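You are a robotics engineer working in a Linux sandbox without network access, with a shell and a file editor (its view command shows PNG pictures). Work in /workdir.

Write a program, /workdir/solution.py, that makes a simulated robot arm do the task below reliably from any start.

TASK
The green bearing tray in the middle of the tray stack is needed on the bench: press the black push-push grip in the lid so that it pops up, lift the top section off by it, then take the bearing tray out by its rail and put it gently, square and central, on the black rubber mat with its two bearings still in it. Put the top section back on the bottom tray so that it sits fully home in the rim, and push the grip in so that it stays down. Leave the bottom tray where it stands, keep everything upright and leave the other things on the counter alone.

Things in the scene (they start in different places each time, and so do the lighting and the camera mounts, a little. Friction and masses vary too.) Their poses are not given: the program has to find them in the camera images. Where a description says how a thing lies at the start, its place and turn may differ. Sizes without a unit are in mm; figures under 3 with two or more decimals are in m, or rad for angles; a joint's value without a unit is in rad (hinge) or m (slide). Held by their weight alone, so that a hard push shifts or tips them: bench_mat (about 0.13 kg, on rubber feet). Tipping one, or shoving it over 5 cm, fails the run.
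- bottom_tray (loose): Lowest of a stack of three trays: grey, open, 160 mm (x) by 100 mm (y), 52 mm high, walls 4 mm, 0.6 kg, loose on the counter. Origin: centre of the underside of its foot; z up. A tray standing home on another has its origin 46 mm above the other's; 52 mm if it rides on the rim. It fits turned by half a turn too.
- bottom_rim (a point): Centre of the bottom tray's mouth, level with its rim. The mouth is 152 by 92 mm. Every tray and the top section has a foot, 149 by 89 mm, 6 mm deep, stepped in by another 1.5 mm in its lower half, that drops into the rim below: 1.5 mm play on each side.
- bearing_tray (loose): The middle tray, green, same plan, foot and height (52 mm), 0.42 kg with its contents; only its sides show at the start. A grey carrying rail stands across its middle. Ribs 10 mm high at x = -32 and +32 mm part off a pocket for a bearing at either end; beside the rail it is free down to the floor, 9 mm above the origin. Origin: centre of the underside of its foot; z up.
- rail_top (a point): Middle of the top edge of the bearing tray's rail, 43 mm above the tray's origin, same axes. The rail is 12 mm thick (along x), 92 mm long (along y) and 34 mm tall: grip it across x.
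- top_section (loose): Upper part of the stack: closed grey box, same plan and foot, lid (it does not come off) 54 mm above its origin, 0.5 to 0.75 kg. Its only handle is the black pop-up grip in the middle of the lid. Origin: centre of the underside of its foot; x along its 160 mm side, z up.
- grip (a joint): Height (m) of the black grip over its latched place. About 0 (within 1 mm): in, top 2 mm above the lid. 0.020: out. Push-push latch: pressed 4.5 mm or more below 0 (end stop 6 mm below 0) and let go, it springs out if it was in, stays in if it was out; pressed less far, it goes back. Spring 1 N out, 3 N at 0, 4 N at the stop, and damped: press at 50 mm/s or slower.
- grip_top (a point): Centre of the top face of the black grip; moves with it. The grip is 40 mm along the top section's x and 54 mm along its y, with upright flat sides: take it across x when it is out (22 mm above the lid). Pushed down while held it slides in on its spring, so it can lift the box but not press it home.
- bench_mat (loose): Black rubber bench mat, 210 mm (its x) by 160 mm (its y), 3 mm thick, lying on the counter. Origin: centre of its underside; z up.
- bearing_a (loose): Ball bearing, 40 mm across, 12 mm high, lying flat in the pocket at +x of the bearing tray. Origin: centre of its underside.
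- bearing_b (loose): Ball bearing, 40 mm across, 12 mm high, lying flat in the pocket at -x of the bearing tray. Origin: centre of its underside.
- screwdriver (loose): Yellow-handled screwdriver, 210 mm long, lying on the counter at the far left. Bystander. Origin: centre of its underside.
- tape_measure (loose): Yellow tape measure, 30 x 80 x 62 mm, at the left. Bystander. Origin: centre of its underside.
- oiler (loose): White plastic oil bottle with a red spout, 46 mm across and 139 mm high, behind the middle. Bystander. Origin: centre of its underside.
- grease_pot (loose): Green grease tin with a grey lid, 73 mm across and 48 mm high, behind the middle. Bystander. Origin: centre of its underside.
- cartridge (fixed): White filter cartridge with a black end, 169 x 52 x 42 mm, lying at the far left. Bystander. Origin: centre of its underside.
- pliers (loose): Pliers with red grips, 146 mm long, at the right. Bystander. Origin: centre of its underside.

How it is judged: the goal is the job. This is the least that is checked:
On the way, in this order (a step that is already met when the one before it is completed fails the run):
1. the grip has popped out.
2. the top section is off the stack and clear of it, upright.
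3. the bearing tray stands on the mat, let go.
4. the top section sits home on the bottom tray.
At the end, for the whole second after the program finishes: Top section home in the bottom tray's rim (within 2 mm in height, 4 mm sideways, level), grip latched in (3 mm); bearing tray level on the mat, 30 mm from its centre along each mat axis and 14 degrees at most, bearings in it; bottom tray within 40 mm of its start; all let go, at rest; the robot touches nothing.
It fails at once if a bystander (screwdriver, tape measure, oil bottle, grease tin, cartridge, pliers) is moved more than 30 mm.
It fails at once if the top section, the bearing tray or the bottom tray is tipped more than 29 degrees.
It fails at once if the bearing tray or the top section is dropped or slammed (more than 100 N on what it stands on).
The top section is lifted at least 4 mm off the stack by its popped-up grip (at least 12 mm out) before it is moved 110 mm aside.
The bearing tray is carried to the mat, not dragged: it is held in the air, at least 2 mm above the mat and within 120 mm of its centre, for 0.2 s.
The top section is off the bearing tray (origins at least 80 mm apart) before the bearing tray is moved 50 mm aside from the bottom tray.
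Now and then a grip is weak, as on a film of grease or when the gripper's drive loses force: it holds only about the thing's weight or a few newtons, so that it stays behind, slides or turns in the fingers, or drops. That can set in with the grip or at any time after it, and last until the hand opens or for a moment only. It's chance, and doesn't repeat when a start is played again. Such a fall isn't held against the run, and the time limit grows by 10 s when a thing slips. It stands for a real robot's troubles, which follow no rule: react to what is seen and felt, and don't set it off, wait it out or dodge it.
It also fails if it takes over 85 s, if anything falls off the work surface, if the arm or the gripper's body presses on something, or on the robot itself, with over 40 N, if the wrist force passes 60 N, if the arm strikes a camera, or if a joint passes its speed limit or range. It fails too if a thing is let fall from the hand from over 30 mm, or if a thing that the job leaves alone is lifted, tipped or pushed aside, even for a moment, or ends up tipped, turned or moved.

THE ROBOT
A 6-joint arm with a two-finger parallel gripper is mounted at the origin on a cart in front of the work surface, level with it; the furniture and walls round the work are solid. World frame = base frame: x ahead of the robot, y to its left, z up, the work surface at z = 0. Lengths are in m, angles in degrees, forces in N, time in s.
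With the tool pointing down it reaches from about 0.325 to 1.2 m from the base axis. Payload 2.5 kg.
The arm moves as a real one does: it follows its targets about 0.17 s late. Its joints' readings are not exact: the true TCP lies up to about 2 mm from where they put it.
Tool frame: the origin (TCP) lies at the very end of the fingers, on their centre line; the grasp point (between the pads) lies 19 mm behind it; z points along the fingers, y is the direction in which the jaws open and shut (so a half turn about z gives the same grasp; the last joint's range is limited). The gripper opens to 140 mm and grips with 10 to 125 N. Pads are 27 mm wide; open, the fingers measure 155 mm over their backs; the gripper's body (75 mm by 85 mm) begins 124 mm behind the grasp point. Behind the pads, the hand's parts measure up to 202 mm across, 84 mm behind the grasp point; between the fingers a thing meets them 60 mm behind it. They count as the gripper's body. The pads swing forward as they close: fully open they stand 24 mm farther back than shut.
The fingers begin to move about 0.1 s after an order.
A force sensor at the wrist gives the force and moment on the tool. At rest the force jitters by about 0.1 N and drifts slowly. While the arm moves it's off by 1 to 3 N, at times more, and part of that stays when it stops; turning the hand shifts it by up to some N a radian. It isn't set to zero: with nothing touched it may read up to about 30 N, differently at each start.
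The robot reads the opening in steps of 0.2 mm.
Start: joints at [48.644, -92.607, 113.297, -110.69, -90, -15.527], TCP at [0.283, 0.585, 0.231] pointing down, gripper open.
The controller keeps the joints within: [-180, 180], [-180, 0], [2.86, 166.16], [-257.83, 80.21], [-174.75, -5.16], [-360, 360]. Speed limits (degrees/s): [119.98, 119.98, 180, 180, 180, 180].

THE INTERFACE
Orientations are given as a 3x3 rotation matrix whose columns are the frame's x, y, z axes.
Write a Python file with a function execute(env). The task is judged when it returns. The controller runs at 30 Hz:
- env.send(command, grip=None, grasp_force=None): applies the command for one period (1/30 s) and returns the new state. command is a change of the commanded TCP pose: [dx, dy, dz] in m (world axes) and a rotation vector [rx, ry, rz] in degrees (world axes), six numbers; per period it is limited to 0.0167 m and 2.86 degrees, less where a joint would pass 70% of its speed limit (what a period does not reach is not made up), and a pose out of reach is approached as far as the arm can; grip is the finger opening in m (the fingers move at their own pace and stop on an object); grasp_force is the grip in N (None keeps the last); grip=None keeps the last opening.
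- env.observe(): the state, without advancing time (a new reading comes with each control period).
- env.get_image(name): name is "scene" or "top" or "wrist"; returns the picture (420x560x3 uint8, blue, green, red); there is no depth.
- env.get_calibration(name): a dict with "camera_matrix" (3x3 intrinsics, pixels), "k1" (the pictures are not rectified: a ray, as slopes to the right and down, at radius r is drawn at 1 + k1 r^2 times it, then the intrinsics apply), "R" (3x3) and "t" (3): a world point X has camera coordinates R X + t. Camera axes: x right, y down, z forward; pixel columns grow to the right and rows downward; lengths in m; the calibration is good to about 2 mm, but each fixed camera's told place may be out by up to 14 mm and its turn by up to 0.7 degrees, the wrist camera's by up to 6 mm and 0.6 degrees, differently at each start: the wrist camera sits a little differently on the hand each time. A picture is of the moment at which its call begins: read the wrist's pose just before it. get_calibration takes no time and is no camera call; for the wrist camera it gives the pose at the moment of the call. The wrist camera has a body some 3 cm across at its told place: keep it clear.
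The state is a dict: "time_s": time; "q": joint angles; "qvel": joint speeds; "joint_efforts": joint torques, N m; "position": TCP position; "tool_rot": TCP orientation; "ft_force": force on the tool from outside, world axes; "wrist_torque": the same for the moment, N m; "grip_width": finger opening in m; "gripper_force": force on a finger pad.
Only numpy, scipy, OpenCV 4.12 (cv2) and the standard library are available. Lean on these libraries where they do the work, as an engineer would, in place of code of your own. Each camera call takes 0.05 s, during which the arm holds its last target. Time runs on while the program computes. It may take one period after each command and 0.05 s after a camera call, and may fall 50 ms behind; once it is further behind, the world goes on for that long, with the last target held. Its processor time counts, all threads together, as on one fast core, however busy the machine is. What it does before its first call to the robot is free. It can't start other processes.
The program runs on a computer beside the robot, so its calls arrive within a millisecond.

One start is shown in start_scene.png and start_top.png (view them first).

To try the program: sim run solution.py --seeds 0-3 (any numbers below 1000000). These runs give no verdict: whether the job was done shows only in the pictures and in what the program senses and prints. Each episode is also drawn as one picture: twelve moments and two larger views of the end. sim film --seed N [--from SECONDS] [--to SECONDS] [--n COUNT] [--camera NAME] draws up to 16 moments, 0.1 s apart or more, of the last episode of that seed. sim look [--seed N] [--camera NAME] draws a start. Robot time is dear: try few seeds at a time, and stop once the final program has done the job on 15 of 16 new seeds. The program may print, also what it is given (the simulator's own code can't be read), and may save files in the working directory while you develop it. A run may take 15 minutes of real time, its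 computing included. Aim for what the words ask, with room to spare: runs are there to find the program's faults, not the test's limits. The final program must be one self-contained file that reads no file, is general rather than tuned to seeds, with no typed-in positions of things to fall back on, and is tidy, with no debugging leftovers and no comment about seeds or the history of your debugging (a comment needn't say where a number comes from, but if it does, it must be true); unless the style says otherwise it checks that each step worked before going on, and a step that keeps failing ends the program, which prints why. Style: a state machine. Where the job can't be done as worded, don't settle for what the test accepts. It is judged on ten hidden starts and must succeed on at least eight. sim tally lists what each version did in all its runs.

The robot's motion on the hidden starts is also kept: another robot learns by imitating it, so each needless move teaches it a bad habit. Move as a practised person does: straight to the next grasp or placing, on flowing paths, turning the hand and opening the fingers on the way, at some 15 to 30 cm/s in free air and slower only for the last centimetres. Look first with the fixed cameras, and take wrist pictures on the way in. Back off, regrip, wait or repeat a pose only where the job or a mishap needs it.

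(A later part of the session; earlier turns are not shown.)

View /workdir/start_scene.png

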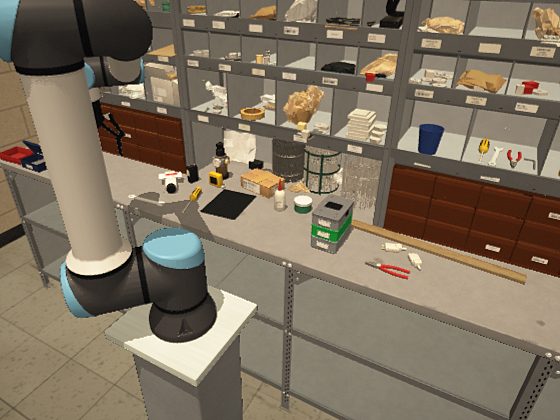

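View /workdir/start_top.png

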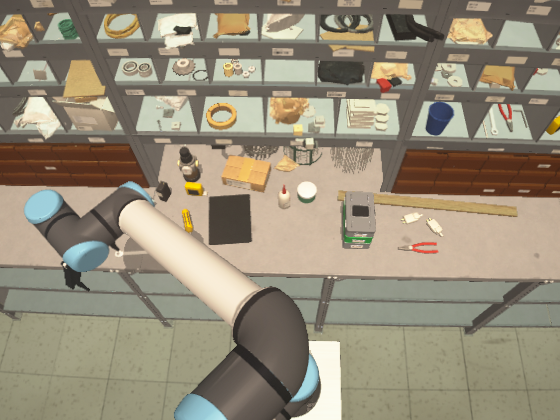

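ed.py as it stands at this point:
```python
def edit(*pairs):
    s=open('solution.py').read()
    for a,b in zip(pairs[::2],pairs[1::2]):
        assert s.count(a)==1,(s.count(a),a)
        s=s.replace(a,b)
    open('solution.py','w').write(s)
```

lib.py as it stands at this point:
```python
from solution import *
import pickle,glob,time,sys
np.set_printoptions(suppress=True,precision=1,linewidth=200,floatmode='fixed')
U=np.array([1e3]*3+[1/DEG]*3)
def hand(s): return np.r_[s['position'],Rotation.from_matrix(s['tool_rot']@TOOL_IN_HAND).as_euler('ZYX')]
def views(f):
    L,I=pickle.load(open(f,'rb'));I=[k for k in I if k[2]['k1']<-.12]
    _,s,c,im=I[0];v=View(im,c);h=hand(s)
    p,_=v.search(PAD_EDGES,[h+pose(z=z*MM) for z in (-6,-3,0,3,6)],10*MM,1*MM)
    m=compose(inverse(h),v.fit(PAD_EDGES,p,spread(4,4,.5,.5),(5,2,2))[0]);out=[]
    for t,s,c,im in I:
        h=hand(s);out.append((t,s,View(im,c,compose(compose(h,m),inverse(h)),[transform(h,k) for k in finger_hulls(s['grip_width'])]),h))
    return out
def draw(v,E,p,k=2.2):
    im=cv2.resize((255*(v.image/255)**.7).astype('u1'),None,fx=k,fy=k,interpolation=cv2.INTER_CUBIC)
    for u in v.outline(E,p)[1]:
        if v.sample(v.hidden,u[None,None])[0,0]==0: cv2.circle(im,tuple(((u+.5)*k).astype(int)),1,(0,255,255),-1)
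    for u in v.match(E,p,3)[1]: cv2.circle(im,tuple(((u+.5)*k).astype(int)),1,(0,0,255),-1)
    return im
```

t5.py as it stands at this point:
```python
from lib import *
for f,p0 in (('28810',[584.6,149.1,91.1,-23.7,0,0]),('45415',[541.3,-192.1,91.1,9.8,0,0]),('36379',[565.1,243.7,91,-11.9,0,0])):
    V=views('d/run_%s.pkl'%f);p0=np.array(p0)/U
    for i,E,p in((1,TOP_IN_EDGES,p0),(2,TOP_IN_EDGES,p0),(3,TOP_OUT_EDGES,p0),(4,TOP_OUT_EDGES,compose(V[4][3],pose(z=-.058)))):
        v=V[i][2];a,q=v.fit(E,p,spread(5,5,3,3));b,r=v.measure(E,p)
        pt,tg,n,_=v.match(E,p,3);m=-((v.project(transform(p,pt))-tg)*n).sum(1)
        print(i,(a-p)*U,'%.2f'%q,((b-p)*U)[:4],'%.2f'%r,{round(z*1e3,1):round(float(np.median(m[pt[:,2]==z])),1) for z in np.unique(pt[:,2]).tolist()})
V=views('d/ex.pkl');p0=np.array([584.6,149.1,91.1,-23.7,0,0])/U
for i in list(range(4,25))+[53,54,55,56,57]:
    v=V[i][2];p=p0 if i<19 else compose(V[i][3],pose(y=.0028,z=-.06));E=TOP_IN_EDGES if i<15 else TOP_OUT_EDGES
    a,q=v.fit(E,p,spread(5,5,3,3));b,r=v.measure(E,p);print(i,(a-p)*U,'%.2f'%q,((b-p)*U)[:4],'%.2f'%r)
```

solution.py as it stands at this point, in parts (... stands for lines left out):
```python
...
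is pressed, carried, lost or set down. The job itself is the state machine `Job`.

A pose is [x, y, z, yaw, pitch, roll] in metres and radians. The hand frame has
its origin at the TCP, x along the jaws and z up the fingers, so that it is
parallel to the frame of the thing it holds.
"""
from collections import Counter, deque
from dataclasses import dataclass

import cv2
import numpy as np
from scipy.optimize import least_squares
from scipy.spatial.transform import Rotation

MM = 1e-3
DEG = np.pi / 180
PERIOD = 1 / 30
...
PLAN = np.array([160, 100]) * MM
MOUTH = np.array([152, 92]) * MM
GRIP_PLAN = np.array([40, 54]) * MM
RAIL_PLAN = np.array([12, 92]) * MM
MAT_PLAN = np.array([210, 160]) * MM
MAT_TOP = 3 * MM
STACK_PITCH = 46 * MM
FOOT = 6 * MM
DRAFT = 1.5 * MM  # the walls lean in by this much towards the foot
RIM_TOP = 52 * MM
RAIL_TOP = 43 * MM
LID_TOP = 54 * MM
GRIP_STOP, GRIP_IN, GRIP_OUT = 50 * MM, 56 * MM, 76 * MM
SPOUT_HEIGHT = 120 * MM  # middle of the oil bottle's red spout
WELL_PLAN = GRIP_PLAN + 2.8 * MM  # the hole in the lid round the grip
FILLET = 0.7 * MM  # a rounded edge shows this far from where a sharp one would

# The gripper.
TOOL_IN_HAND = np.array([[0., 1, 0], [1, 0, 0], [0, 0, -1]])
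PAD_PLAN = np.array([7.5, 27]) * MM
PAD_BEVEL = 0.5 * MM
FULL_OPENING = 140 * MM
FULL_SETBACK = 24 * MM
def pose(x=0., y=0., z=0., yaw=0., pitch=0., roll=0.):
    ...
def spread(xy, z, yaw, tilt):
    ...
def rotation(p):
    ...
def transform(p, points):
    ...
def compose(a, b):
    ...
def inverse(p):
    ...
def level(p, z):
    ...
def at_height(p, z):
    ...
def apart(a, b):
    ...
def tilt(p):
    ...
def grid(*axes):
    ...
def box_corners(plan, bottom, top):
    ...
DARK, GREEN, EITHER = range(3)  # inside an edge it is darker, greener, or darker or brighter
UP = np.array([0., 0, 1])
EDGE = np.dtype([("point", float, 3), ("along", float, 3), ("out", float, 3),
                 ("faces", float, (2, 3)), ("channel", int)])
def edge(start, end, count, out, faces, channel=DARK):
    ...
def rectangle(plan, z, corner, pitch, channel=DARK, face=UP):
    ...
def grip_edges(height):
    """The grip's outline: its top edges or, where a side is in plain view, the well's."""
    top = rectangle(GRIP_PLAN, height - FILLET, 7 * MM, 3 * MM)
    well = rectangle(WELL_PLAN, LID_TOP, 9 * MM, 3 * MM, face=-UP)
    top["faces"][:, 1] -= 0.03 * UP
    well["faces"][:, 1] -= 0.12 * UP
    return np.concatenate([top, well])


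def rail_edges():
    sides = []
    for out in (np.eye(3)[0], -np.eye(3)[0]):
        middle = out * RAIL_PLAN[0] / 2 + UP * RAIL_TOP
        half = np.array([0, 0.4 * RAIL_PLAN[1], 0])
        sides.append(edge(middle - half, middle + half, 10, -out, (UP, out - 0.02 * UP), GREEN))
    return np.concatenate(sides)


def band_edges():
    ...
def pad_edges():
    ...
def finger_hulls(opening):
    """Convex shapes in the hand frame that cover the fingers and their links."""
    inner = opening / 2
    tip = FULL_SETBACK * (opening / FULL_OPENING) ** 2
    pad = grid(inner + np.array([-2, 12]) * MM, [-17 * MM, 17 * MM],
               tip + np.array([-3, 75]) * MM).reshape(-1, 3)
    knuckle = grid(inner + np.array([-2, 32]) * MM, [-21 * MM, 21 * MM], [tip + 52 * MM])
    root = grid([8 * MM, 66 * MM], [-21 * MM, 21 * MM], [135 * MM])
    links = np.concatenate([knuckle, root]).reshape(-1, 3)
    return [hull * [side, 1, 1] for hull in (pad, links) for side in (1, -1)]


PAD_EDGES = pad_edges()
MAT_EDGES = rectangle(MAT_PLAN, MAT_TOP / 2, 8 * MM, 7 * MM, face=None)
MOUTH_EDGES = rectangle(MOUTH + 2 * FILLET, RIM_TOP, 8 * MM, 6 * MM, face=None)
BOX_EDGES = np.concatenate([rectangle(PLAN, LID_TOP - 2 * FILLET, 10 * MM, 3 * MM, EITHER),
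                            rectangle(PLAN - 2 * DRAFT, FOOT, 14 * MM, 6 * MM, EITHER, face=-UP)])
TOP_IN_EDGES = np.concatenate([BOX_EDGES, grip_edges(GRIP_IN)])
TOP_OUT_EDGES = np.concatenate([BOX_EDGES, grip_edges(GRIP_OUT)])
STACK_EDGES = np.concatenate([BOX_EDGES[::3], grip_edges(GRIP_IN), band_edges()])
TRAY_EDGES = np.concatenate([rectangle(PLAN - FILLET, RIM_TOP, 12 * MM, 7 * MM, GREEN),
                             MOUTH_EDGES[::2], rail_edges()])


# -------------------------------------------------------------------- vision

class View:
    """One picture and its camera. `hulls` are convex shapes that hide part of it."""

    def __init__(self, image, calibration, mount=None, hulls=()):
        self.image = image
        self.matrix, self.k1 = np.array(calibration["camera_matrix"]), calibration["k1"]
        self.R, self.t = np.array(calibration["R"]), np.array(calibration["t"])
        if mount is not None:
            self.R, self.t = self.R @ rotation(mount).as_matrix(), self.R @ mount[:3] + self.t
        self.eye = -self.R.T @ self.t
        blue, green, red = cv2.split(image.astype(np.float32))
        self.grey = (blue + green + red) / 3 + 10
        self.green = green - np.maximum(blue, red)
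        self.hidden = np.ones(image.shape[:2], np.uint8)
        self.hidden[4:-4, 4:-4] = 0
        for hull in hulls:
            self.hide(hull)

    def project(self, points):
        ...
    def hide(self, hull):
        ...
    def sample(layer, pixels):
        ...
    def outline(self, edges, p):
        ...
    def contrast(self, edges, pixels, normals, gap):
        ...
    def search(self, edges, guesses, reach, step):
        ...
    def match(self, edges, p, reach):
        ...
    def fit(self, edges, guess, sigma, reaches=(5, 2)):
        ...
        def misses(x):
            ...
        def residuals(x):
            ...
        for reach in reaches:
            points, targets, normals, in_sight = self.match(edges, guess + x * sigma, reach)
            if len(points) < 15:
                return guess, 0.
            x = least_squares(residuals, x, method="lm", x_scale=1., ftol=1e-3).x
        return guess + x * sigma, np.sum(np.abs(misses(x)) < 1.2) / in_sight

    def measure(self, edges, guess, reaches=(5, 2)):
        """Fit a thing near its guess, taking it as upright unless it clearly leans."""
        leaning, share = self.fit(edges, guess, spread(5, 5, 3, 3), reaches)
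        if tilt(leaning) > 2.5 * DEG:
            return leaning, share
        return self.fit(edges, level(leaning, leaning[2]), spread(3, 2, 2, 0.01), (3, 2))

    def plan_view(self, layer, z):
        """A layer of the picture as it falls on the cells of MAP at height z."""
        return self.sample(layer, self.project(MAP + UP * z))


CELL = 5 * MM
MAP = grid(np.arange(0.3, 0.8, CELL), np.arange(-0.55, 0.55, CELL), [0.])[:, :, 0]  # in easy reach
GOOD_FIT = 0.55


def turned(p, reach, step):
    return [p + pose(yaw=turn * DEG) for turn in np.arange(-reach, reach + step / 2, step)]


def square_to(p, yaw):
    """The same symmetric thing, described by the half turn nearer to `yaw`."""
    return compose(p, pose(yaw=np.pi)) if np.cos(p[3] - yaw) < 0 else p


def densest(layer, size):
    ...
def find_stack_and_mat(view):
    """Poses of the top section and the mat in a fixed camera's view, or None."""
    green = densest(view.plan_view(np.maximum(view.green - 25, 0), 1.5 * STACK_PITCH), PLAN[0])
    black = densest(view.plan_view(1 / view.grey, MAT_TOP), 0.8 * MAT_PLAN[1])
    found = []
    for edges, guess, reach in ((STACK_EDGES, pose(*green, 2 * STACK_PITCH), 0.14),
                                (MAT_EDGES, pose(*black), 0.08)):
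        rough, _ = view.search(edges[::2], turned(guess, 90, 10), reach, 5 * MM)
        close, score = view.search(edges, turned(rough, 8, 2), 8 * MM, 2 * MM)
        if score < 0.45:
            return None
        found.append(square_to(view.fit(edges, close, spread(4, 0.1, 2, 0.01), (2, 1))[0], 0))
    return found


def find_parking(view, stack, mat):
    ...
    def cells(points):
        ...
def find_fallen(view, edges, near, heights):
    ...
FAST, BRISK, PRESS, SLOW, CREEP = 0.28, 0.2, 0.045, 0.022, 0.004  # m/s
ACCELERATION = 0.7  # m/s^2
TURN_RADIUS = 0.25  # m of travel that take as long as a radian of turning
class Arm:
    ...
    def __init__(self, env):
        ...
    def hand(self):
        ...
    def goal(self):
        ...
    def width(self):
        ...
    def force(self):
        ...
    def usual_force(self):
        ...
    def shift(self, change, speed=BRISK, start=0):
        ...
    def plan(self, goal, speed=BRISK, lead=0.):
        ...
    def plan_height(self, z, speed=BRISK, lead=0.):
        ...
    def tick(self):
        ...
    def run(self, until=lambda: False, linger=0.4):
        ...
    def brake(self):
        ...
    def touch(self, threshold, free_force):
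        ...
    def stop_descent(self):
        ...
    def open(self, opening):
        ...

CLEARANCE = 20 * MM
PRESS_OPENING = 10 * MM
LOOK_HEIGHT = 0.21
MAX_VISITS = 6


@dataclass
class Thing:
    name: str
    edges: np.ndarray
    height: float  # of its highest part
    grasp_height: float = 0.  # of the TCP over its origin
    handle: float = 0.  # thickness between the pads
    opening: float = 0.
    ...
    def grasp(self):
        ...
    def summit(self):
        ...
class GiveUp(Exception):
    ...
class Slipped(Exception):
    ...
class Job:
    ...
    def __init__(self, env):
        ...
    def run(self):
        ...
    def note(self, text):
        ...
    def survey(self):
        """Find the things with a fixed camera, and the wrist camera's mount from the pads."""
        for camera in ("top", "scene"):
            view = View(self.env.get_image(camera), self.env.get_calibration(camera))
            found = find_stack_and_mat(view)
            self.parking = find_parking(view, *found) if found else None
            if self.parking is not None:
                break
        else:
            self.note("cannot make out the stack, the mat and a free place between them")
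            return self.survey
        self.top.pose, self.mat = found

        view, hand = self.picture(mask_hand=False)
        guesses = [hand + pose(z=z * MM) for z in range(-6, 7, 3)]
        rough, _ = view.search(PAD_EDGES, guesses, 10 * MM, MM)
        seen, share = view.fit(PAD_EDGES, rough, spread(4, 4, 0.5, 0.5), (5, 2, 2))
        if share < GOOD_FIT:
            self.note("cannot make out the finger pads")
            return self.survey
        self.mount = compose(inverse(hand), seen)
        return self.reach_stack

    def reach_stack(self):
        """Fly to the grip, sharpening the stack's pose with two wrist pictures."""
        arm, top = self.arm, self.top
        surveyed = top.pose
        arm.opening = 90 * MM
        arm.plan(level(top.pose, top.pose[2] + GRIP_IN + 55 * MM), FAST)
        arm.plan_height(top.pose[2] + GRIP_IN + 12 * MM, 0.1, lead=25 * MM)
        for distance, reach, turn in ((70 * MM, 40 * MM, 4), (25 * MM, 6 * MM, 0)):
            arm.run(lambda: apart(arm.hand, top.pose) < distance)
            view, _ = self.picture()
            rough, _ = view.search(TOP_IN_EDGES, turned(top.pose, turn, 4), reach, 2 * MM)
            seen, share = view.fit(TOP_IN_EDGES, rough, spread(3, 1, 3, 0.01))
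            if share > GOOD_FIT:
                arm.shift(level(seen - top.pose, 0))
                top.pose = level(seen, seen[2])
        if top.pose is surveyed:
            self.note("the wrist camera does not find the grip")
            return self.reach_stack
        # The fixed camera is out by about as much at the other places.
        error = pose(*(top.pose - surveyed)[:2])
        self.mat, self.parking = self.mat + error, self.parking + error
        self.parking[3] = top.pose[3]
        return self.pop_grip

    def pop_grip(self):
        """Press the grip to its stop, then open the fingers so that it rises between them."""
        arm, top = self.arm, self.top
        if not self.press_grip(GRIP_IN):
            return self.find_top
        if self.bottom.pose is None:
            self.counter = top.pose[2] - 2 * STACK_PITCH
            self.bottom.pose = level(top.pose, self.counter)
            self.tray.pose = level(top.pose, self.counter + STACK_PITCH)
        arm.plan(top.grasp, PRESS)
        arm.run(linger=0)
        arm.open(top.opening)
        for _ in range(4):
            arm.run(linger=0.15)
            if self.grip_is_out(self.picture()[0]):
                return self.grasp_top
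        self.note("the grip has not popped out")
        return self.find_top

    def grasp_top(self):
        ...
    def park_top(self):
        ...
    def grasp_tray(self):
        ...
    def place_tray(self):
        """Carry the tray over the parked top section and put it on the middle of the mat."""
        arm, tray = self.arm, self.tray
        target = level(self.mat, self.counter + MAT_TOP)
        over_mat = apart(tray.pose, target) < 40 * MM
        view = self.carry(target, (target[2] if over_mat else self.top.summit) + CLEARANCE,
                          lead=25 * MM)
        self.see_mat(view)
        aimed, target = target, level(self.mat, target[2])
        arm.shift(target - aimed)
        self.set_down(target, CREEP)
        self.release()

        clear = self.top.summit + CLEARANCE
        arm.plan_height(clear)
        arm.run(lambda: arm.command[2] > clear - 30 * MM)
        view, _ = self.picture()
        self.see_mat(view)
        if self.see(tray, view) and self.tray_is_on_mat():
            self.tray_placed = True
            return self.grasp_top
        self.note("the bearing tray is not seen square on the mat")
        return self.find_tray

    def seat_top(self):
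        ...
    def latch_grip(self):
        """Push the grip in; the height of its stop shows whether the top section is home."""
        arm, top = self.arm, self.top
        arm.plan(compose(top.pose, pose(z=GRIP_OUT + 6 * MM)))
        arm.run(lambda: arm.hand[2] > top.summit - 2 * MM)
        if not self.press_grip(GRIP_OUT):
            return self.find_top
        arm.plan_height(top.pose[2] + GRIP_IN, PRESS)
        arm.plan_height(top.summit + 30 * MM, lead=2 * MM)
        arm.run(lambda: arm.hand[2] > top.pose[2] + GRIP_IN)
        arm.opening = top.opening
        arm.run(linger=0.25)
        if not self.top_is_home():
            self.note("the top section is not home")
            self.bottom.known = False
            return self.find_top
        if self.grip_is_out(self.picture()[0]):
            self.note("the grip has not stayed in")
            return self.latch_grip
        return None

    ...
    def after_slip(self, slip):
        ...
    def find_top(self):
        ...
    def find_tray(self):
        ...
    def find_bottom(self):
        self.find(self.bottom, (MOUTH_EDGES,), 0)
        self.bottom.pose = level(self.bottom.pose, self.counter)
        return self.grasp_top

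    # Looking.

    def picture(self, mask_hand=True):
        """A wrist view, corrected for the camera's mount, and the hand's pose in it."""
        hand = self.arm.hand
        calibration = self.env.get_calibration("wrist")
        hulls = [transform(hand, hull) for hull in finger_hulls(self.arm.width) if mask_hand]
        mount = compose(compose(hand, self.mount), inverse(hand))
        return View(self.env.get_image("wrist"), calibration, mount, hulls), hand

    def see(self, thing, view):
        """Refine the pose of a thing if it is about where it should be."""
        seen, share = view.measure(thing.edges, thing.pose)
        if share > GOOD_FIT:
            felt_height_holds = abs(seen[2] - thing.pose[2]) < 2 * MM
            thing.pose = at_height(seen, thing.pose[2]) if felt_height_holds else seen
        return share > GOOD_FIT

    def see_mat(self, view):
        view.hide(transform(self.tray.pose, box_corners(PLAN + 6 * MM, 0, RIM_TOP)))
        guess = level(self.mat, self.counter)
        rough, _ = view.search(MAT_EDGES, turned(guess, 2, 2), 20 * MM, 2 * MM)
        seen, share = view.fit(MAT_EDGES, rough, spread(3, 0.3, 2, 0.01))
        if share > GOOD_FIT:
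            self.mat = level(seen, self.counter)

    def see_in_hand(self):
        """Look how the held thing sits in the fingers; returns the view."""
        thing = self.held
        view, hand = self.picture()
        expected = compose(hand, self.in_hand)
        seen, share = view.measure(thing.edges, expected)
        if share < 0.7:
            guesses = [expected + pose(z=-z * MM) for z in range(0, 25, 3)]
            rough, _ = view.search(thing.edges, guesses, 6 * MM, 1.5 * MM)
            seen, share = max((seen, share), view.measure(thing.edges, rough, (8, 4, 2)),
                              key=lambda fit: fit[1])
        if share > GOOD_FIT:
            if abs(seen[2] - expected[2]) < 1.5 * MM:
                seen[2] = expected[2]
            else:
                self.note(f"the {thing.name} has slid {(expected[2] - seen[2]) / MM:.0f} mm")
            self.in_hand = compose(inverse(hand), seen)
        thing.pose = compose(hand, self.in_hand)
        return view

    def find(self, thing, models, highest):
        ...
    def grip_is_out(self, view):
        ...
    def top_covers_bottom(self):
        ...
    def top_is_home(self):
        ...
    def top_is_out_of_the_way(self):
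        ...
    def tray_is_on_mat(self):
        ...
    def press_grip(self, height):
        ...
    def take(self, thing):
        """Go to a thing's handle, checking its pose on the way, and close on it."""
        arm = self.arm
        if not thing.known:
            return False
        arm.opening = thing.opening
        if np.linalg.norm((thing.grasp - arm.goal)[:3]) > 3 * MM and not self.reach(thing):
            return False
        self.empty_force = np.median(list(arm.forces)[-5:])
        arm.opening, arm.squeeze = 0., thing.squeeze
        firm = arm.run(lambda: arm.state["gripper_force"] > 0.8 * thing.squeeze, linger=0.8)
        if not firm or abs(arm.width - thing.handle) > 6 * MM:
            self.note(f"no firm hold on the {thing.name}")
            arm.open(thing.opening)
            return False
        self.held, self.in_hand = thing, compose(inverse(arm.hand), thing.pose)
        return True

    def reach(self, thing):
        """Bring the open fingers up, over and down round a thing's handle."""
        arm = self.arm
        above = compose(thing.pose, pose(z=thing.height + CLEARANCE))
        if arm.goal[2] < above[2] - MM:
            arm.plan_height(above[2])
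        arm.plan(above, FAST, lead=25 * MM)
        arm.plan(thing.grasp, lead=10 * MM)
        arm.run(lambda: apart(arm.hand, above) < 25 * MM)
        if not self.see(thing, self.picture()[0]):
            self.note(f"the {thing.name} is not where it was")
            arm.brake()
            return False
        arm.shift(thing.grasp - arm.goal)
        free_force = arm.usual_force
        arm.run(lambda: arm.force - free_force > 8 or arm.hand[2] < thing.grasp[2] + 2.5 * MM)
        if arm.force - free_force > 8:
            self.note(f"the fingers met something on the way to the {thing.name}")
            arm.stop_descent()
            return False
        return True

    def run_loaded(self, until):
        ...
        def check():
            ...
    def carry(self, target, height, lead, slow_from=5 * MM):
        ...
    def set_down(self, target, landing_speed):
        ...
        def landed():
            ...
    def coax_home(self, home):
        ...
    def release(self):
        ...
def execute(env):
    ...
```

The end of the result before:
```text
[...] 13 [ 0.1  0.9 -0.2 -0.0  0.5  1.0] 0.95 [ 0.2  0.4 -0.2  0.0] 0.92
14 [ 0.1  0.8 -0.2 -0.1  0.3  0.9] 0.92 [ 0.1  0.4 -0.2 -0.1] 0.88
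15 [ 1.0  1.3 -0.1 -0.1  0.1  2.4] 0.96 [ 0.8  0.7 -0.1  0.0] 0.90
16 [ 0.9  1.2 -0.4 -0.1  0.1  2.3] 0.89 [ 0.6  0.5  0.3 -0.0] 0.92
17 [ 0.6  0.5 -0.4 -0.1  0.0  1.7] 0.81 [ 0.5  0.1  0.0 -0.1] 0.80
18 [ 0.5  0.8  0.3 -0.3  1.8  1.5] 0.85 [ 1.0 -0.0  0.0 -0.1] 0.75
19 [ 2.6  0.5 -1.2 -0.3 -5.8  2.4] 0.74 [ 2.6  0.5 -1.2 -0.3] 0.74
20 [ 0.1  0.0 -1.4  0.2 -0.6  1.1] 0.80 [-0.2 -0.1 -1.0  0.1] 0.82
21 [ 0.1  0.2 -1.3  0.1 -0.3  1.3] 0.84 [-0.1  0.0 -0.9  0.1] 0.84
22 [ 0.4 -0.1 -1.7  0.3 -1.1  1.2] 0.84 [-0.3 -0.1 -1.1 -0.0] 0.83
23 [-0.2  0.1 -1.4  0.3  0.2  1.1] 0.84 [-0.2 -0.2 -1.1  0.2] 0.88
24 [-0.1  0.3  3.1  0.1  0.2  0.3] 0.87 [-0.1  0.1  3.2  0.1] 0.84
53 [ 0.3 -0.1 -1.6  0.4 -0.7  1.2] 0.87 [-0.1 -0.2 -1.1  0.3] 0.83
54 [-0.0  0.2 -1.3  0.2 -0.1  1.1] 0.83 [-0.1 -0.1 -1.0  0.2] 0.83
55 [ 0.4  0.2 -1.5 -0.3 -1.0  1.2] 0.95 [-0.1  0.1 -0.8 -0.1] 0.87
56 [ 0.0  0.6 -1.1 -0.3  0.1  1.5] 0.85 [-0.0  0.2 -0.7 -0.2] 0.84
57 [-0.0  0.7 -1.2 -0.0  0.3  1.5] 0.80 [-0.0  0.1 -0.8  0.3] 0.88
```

```bash
cd /workdir; python3 - <<'E'
from ed import edit
s=open('solution.py').read()
def between(a,b): i=s.index(a); return s[i:s.index(b,i)]
edit(between("BOX_EDGES = ","TRAY_EDGES ="),'''LID_EDGES = rectangle(PLAN, LID_TOP - 2 * FILLET, 10 * MM, 3 * MM, EITHER)
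FOOT_EDGES = rectangle(PLAN - 2 * FILLET, FOOT, 14 * MM, 6 * MM, EITHER, face=-UP)
TOP_IN_EDGES = np.concatenate([LID_EDGES, grip_edges(GRIP_IN)])
TOP_OUT_EDGES = np.concatenate([LID_EDGES, grip_edges(GRIP_OUT)])
TOP_HELD_EDGES = np.concatenate([TOP_OUT_EDGES, FOOT_EDGES])
STACK_EDGES = np.concatenate([LID_EDGES[::3], grip_edges(GRIP_IN), band_edges()])
''',
"DRAFT = 1.5 * MM  # the walls lean in by this much towards the foot\n","",
between("WELL_PLAN =","FILLET ="),"WELL_FLOOR = 51 * MM  # of the shallow recess in the lid round the grip\n",
between('''    """The grip's outline''',"def rail_edges"),'''    """The grip's outline: its top edges or, where a side is in plain view, that side's base."""
    top = rectangle(GRIP_PLAN, height - FILLET, 7 * MM, 2.5 * MM)
    base = rectangle(GRIP_PLAN, WELL_FLOOR, 7 * MM, 2.5 * MM, face=-UP)
    edges = np.concatenate([top, base])
    edges["faces"][:, 1] -= 0.03 * UP
    return edges


''',
"def __init__(self, image, calibration, mount=None, hulls=()):","def __init__(self, image, calibration):",
" `hulls` are convex shapes that hide part of it.","",
between("        if mount is not None:","        blue, green"),"",
"""        for hull in hulls:
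            self.hide(hull)
""",'''
    @property
    def eye(self):
        return -self.R.T @ self.t

    def in_frame(self, frame):
        """The same view for points that are given in `frame`."""
        view = copy(self)
        view.R, view.t = self.R @ rotation(frame).as_matrix(), self.R @ frame[:3] + self.t
        return view
''',
"from dataclasses","from copy import copy\nfrom dataclasses",
between("    def measure(","    def plan_view"),'''    def measure(self, edges, guess, sigma=spread(5, 3, 3, 4)):
        """Fit a thing near its guess, taking it as upright unless it clearly leans."""
        leaning, leaning_share = self.fit(edges, guess, sigma)
        upright, share = self.fit(edges, level(guess, guess[2]), sigma * [1, 1, 0.3, 1, 0, 0])
        if tilt(leaning) > 2.5 * DEG and leaning_share > share + 0.08:
            return leaning, leaning_share
        return upright, share

''',
between("    def picture(","    def see_mat"),'''    def picture(self):
        """A wrist view, corrected for the camera's mount, and the hand's pose in it."""
        hand, width = self.arm.hand, self.env.observe()["grip_width"]
        view = self.view("wrist").in_frame(compose(hand, self.mount))
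        for hull in finger_hulls(width):
            view.hide(hull)
        return view.in_frame(inverse(hand)), hand

    def view(self, camera):
        calibration = self.env.get_calibration(camera)
        return View(self.env.get_image(camera), calibration)

    def see(self, thing, view):
        """Check that a thing is about where it should be, and follow it if it has moved."""
        seen, share = view.measure(thing.edges, thing.pose)
        if share > GOOD_FIT and differs(seen, thing.pose):
            thing.pose = seen
        return share > GOOD_FIT

''',
"def square_to(",'''def differs(seen, expected):
    """Whether a fit shows more than the error of a picture."""
    change = seen - expected
    return (apart(seen, expected) > MM or abs(change[2]) > 2 * MM
            or np.abs(change[3:]).max() > DEG)


def square_to(''',
"view = View(self.env.get_image(camera), self.env.get_calibration(camera))","view = self.view(camera)",
between("        view, hand = self.picture(mask_hand","        return self.reach_stack"),'''        hand = self.arm.hand
        view = self.view("wrist").in_frame(hand)
        rough, _ = view.search(PAD_EDGES, [pose(z=z * MM) for z in range(-6, 7, 3)], 10 * MM, MM)
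        self.mount, share = view.fit(PAD_EDGES, rough, spread(4, 4, 0.5, 0.5), (5, 2, 2))
        if share < GOOD_FIT:
            self.note("cannot make out the finger pads")
            return self.survey
''',
between("        expected = compose(hand, self.in_hand)","        thing.pose = compose(hand, self.in_hand)"),'''        from_hand = view.in_frame(hand)
        edges = TOP_HELD_EDGES if thing is self.top else thing.edges
        freedom = pose(0.3 * MM, 4 * MM, 5 * MM, 0.2 * DEG, 0, 4 * DEG)  # between flat pads
        seen, share = from_hand.measure(edges, self.in_hand, freedom)
        if share < 0.7:
            guesses = [self.in_hand + pose(z=-z * MM, roll=roll * DEG)
                       for z in range(0, 22, 3) for roll in range(-18, 19, 6)]
            rough, _ = from_hand.search(edges[::2], guesses, 12 * MM, 1.5 * MM)
            rough[0] = 0
            seen, share = max((seen, share), from_hand.measure(edges, rough, freedom),
                              key=lambda fit: fit[1])
        if share > GOOD_FIT and differs(seen, self.in_hand):
            slide = np.linalg.norm((seen - self.in_hand)[:3])
            self.note(f"the {thing.name} has moved {slide / MM:.0f} mm in the fingers")
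            self.in_hand = seen
''',
"""        view, _ = self.picture()
        self.see_mat(view)
        if self.see(tray, view) and""","""        if self.see(tray, self.picture()[0]) and""",
"""        arm.opening = thing.opening
        if np.linalg""","""        if np.linalg""",
"""        self.held, self.in_hand = thing, compose(inverse(arm.hand), thing.pose)
""","""        # The pads centre the handle and turn it square to themselves.
        self.held, self.in_hand = thing, compose(inverse(arm.hand), thing.pose) * [0, 1, 1, 0, 0, 1]
""",
"""        if arm.goal[2] < above[2] - MM:
            arm.plan_height(above[2])
        arm.plan(above, FAST, lead=25 * MM)
        arm.plan(thing.grasp, lead=10 * MM)
""","""        summit = max(self.top.summit, self.tray.summit)
        if arm.goal[2] < summit + CLEARANCE - MM:
            arm.plan_height(summit + CLEARANCE)
        arm.plan(above, FAST, lead=CLEARANCE)
        arm.plan(thing.grasp, lead=10 * MM)
        left_behind = min(self.top, self.tray, key=lambda other: apart(other.pose, arm.hand))
        arm.run(lambda: arm.hand[2] > left_behind.summit + 3 * MM)
        arm.opening = thing.opening
""",
"@dataclass\n","@dataclass(eq=False)\n",
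"spread(3, 1, 3, 0.01)","spread(3, 0.3, 3, 0)","spread(3, 0.3, 2, 0.01)","spread(3, 0.3, 2, 0)","spread(4, 0.1, 2, 0.01)","spread(4, 0, 2, 0)",
"view.search(TOP_IN_EDGES, turned","view.search(TOP_IN_EDGES[::2], turned",
"""            if self.grip_is_out(self.picture()[0]):
                return self.grasp_top
""","""            if self.grip_is_out(self.picture()[0]):
                return self.grasp_top
""")
s=open('lib.py').read()
s=s.replace("h=hand(s);out.append((t,s,View(im,c,compose(compose(h,m),inverse(h)),[transform(h,k) for k in finger_hulls(s['grip_width'])]),h))","h=hand(s);v=View(im,c).in_frame(compose(h,m));[v.hide(k) for k in finger_hulls(s['grip_width'])];out.append((t,s,v.in_frame(inverse(h)),h))")
open('lib.py','w').write(s)
E
cat > t5.py <<'E'
from lib import *
FR=pose(0.3 * MM, 4 * MM, 5 * MM, 0.2 * DEG, 0, 4 * DEG)
def show(i,v,E,p,sg=spread(5,3,3,4)):
    a,q=v.fit(E,p,sg);b,r=v.measure(E,p,sg)
    pt,tg,n,_=v.match(E,b,3);m=-((v.project(transform(b,pt))-tg)*n).sum(1)
    print(i,(a-p)*U,'%.2f'%q,((b-p)*U)[:4],'%.2f'%r,{round(z*1e3,1):round(float(np.median(m[pt[:,2]==z])),1) for z in np.unique(pt[:,2]).tolist()})
for f,p0 in (('28810',[584.6,149.1,91.1,-23.7,0,0]),('45415',[541.3,-192.1,91.1,9.8,0,0]),('36379',[565.1,243.7,91,-11.9,0,0])):
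    V=views('d/run_%s.pkl'%f);p0=np.array(p0)/U
    for i,E in((1,TOP_IN_EDGES),(2,TOP_IN_EDGES),(3,TOP_OUT_EDGES)): show(i,V[i][2],E,p0)
    show(4,V[4][2].in_frame(V[4][3]),TOP_HELD_EDGES,pose(z=-.058),FR)
V=views('d/ex.pkl');p0=np.array([584.6,149.1,91.1,-23.7,0,0])/U
for i in list(range(4,25))+[53,54,55,56,57]:
    if i<19: show(i,V[i][2],TOP_IN_EDGES if i<15 else TOP_OUT_EDGES,p0)
    else: show(i,V[i][2].in_frame(V[i][3]),TOP_HELD_EDGES,pose(y=.0028,z=-.06),FR)
E
python3 t5.py
```

```text
1 [ 1.1 -0.7 -0.9  0.8 -2.0 -0.4] 0.84 [ 0.1  0.4 -0.3 -0.1] 0.87 {51.0: 1.0, 52.6: -0.1, 55.3: 0.4}
2 [-0.1  0.6  0.4 -0.2  0.3 -0.2] 0.95 [ 0.2  0.5  0.2 -0.1] 0.96 {51.0: 0.2, 52.6: -0.1, 55.3: 0.2}
3 [-0.2 -0.1 -0.7  0.0  0.1  0.5] 0.92 [-0.2 -0.4 -0.6  0.2] 0.92 {51.0: -0.6, 52.6: -0.0, 75.3: -0.1}
4 [-0.1 -0.6 -1.3  0.1  0.0  0.1] 0.98 [-0.1 -0.7 -1.3  0.1] 0.98 {6.0: -0.3, 51.0: -0.4, 52.6: 0.1, 75.3: -0.2}
1 [-1.3 11.5 14.4  0.1 -0.6  4.0] 1.00 [-1.3 11.5 14.4  0.1] 1.00 {51.0: 0.0, 52.6: 0.0, 55.3: 0.1}
2 [-0.1  0.0  0.5 -0.2  0.3 -0.5] 0.78 [0.1 0.3 0.6 0.0] 0.77 {51.0: 0.5, 52.6: -0.1, 55.3: 1.3}
3 [ 0.1 -0.2 -0.5  0.1 -0.3 -0.1] 0.98 [-0.1 -0.2 -0.5 -0.1] 0.96 {51.0: -0.3, 52.6: 0.1, 75.3: 0.0}
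4 [-0.0 -0.5 -1.6 -0.0  0.0 -0.2] 0.96 [-0.0 -0.4 -1.7 -0.1] 0.97 {6.0: -0.5, 51.0: -0.1, 52.6: 0.1, 75.3: -0.2}
1 [ 1.4 -0.8 -0.9  0.4 -1.4 -0.2] 0.95 [ 0.4 -0.2 -0.5 -0.2] 0.93 {51.0: 0.3, 52.6: -0.2, 55.3: 0.8}
2 [-0.6  0.1  0.3 -0.3  0.7 -0.5] 0.78 [ 0.1  0.3  0.1 -0.0] 0.79 {51.0: 0.5, 52.6: -0.1, 55.3: 0.8}
3 [-0.5  0.8 -0.5 -0.1 -0.3  0.5] 0.97 [-0.8  0.5 -0.4 -0.4] 0.87 {51.0: -0.7, 52.6: 0.0, 75.3: 0.1}
4 [-0.2 -0.6 -2.0 -0.1  0.0 -0.4] 0.73 [-0.2 -0.2 -1.9 -0.2] 0.73 {6.0: -1.2, 51.0: -0.1, 52.6: 0.2, 75.3: -0.2}
4 [ 0.4  2.3  1.4  0.1 -0.3  0.8] 0.97 [ 0.0  1.5  0.7 -0.2] 0.95 {51.0: 0.2, 52.6: -0.1, 55.3: 0.2}
5 [-0.1  0.5  0.1 -0.2  0.4 -0.4] 0.95 [ 0.3  0.6  0.0 -0.1] 0.94 {51.0: 0.8, 52.6: -0.0, 55.3: -0.3}
6 [ 0.1  0.3  0.2 -0.1 -0.1 -0.5] 0.94 [ 0.2  0.6  0.1 -0.1] 0.94 {51.0: 0.8, 52.6: -0.0, 55.3: -0.2}
7 [-0.7  0.4 -0.0  0.0 -0.0  0.4] 0.94 [-1.0  0.2  0.1  0.0] 0.90 {51.0: 0.7, 52.6: -0.1, 55.3: 0.4}
8 [-1.6 -0.6  0.4  0.3  0.7  0.1] 0.85 [-1.0 -0.7 -0.3  0.1] 0.84 {51.0: 1.2, 52.6: -0.0, 55.3: 0.7}
9 [ 0.6 -0.3  0.3  0.1  0.0 -0.7] 0.90 [0.7 0.1 0.3 0.1] 0.86 {51.0: 1.2, 52.6: -0.1, 55.3: 0.2}
10 [-0.2  0.4 -0.1 -0.1  0.4 -0.1] 0.97 [ 0.1  0.4 -0.1  0.1] 0.97 {51.0: 0.9, 52.6: -0.0, 55.3: -0.1}
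11 [-0.1  0.1  0.2  0.0  0.1 -0.7] 0.99 [0.1 0.4 0.1 0.1] 0.98 {51.0: 0.8, 52.6: -0.0, 55.3: -0.1}
12 [-0.0  0.8 -0.0  0.0  0.5 -0.0] 0.93 [ 0.3  0.6 -0.1  0.0] 0.93 {51.0: 0.1, 52.6: 0.0, 55.3: -0.2}
13 [-0.1  0.5 -0.2  0.0  0.5 -0.1] 0.94 [ 0.2  0.5 -0.2 -0.0] 0.95 {51.0: -0.0, 52.6: -0.0, 55.3: -0.1}
14 [-0.0  0.5 -0.3 -0.0  0.3 -0.1] 0.91 [ 0.2  0.5 -0.3 -0.1] 0.91 {51.0: 0.1, 52.6: -0.0, 55.3: -0.1}
15 [ 0.3 -0.3 -0.2  0.0 -0.0  0.3] 0.99 [ 0.2 -0.5 -0.2  0.0] 0.99 {51.0: -0.0, 52.6: 0.0, 75.3: -0.0}
16 [ 0.4  0.3 -0.6 -0.0  0.1  0.6] 0.97 [ 0.4 -0.2 -0.5  0.1] 0.95 {51.0: -0.8, 52.6: 0.0, 75.3: -0.1}
17 [ 0.4 -0.0 -0.5  0.1 -0.0  0.5] 0.96 [ 0.3 -0.3 -0.4  0.1] 0.96 {51.0: -0.7, 52.6: -0.0, 75.3: -0.1}
18 [ 0.9 -0.4 -0.3  0.0 -0.1  0.0] 0.96 [ 0.8 -0.4 -0.2  0.0] 0.96 {51.0: -0.5, 52.6: 0.1, 75.3: -0.7}
19 [-0.2  1.5 -1.3  0.1  0.0  1.9] 0.86 [-0.3 -0.2 -1.0 -0.3] 0.77 {6.0: 2.3, 51.0: -0.7, 52.6: 0.0, 75.3: -0.1}
20 [-0.2 -0.9 -1.1  0.1  0.0 -0.4] 0.91 [-0.2 -0.7 -1.3  0.1] 0.89 {6.0: -0.4, 51.0: -0.2, 52.6: 0.3, 75.3: -0.6}
21 [-0.2 -0.7 -1.1  0.1  0.0 -0.2] 0.95 [-0.2 -0.6 -1.2  0.0] 0.93 {6.0: -0.3, 51.0: -0.1, 52.6: 0.2, 75.3: -0.6}
22 [-0.2 -1.0 -1.0  0.1  0.0 -0.5] 0.78 [-0.2 -0.7 -1.3  0.0] 0.80 {6.0: -0.3, 51.0: -0.0, 52.6: 0.2, 75.3: -0.6}
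23 [-0.2 -0.7 -1.3  0.1  0.0 -0.2] 0.90 [-0.1 -0.6 -1.4  0.2] 0.88 {6.0: -0.3, 51.0: -0.2, 52.6: 0.2, 75.3: -0.5}
24 [-0.1 -0.5  3.2  0.2  0.0 -1.1] 0.85 [-0.1  0.0  3.0  0.1] 0.80 {6.0: -1.1, 51.0: 0.8, 52.6: 0.1, 75.3: -3.3}
53 [ 0.0 -0.8 -1.2  0.3  0.0 -0.3] 0.95 [ 0.0 -0.6 -1.3  0.3] 0.90 {6.0: -0.7, 51.0: -0.1, 52.6: 0.2, 75.3: -0.5}
54 [-0.1 -0.7 -1.2  0.2  0.0 -0.3] 0.95 [-0.1 -0.5 -1.3  0.2] 0.90 {6.0: -0.6, 51.0: -0.1, 52.6: 0.1, 75.3: -0.4}
55 [-0.2 -0.5 -1.2 -0.2  0.0 -0.0] 0.96 [-0.2 -0.4 -1.2 -0.2] 0.96 {6.0: -0.2, 51.0: -0.3, 52.6: 0.1, 75.3: -0.3}
56 [-0.1 -0.5 -1.1 -0.2  0.0 -0.1] 0.92 [-0.1 -0.4 -1.1 -0.2] 0.93 {6.0: -0.3, 51.0: -0.3, 52.6: 0.1, 75.3: -0.3}
57 [-0.1 -0.1 -1.2  0.1  0.0  0.3] 0.93 [-0.1 -0.3 -1.1  0.1] 0.96 {6.0: 0.2, 51.0: -0.5, 52.6: 0.0, 75.3: -0.2}
```

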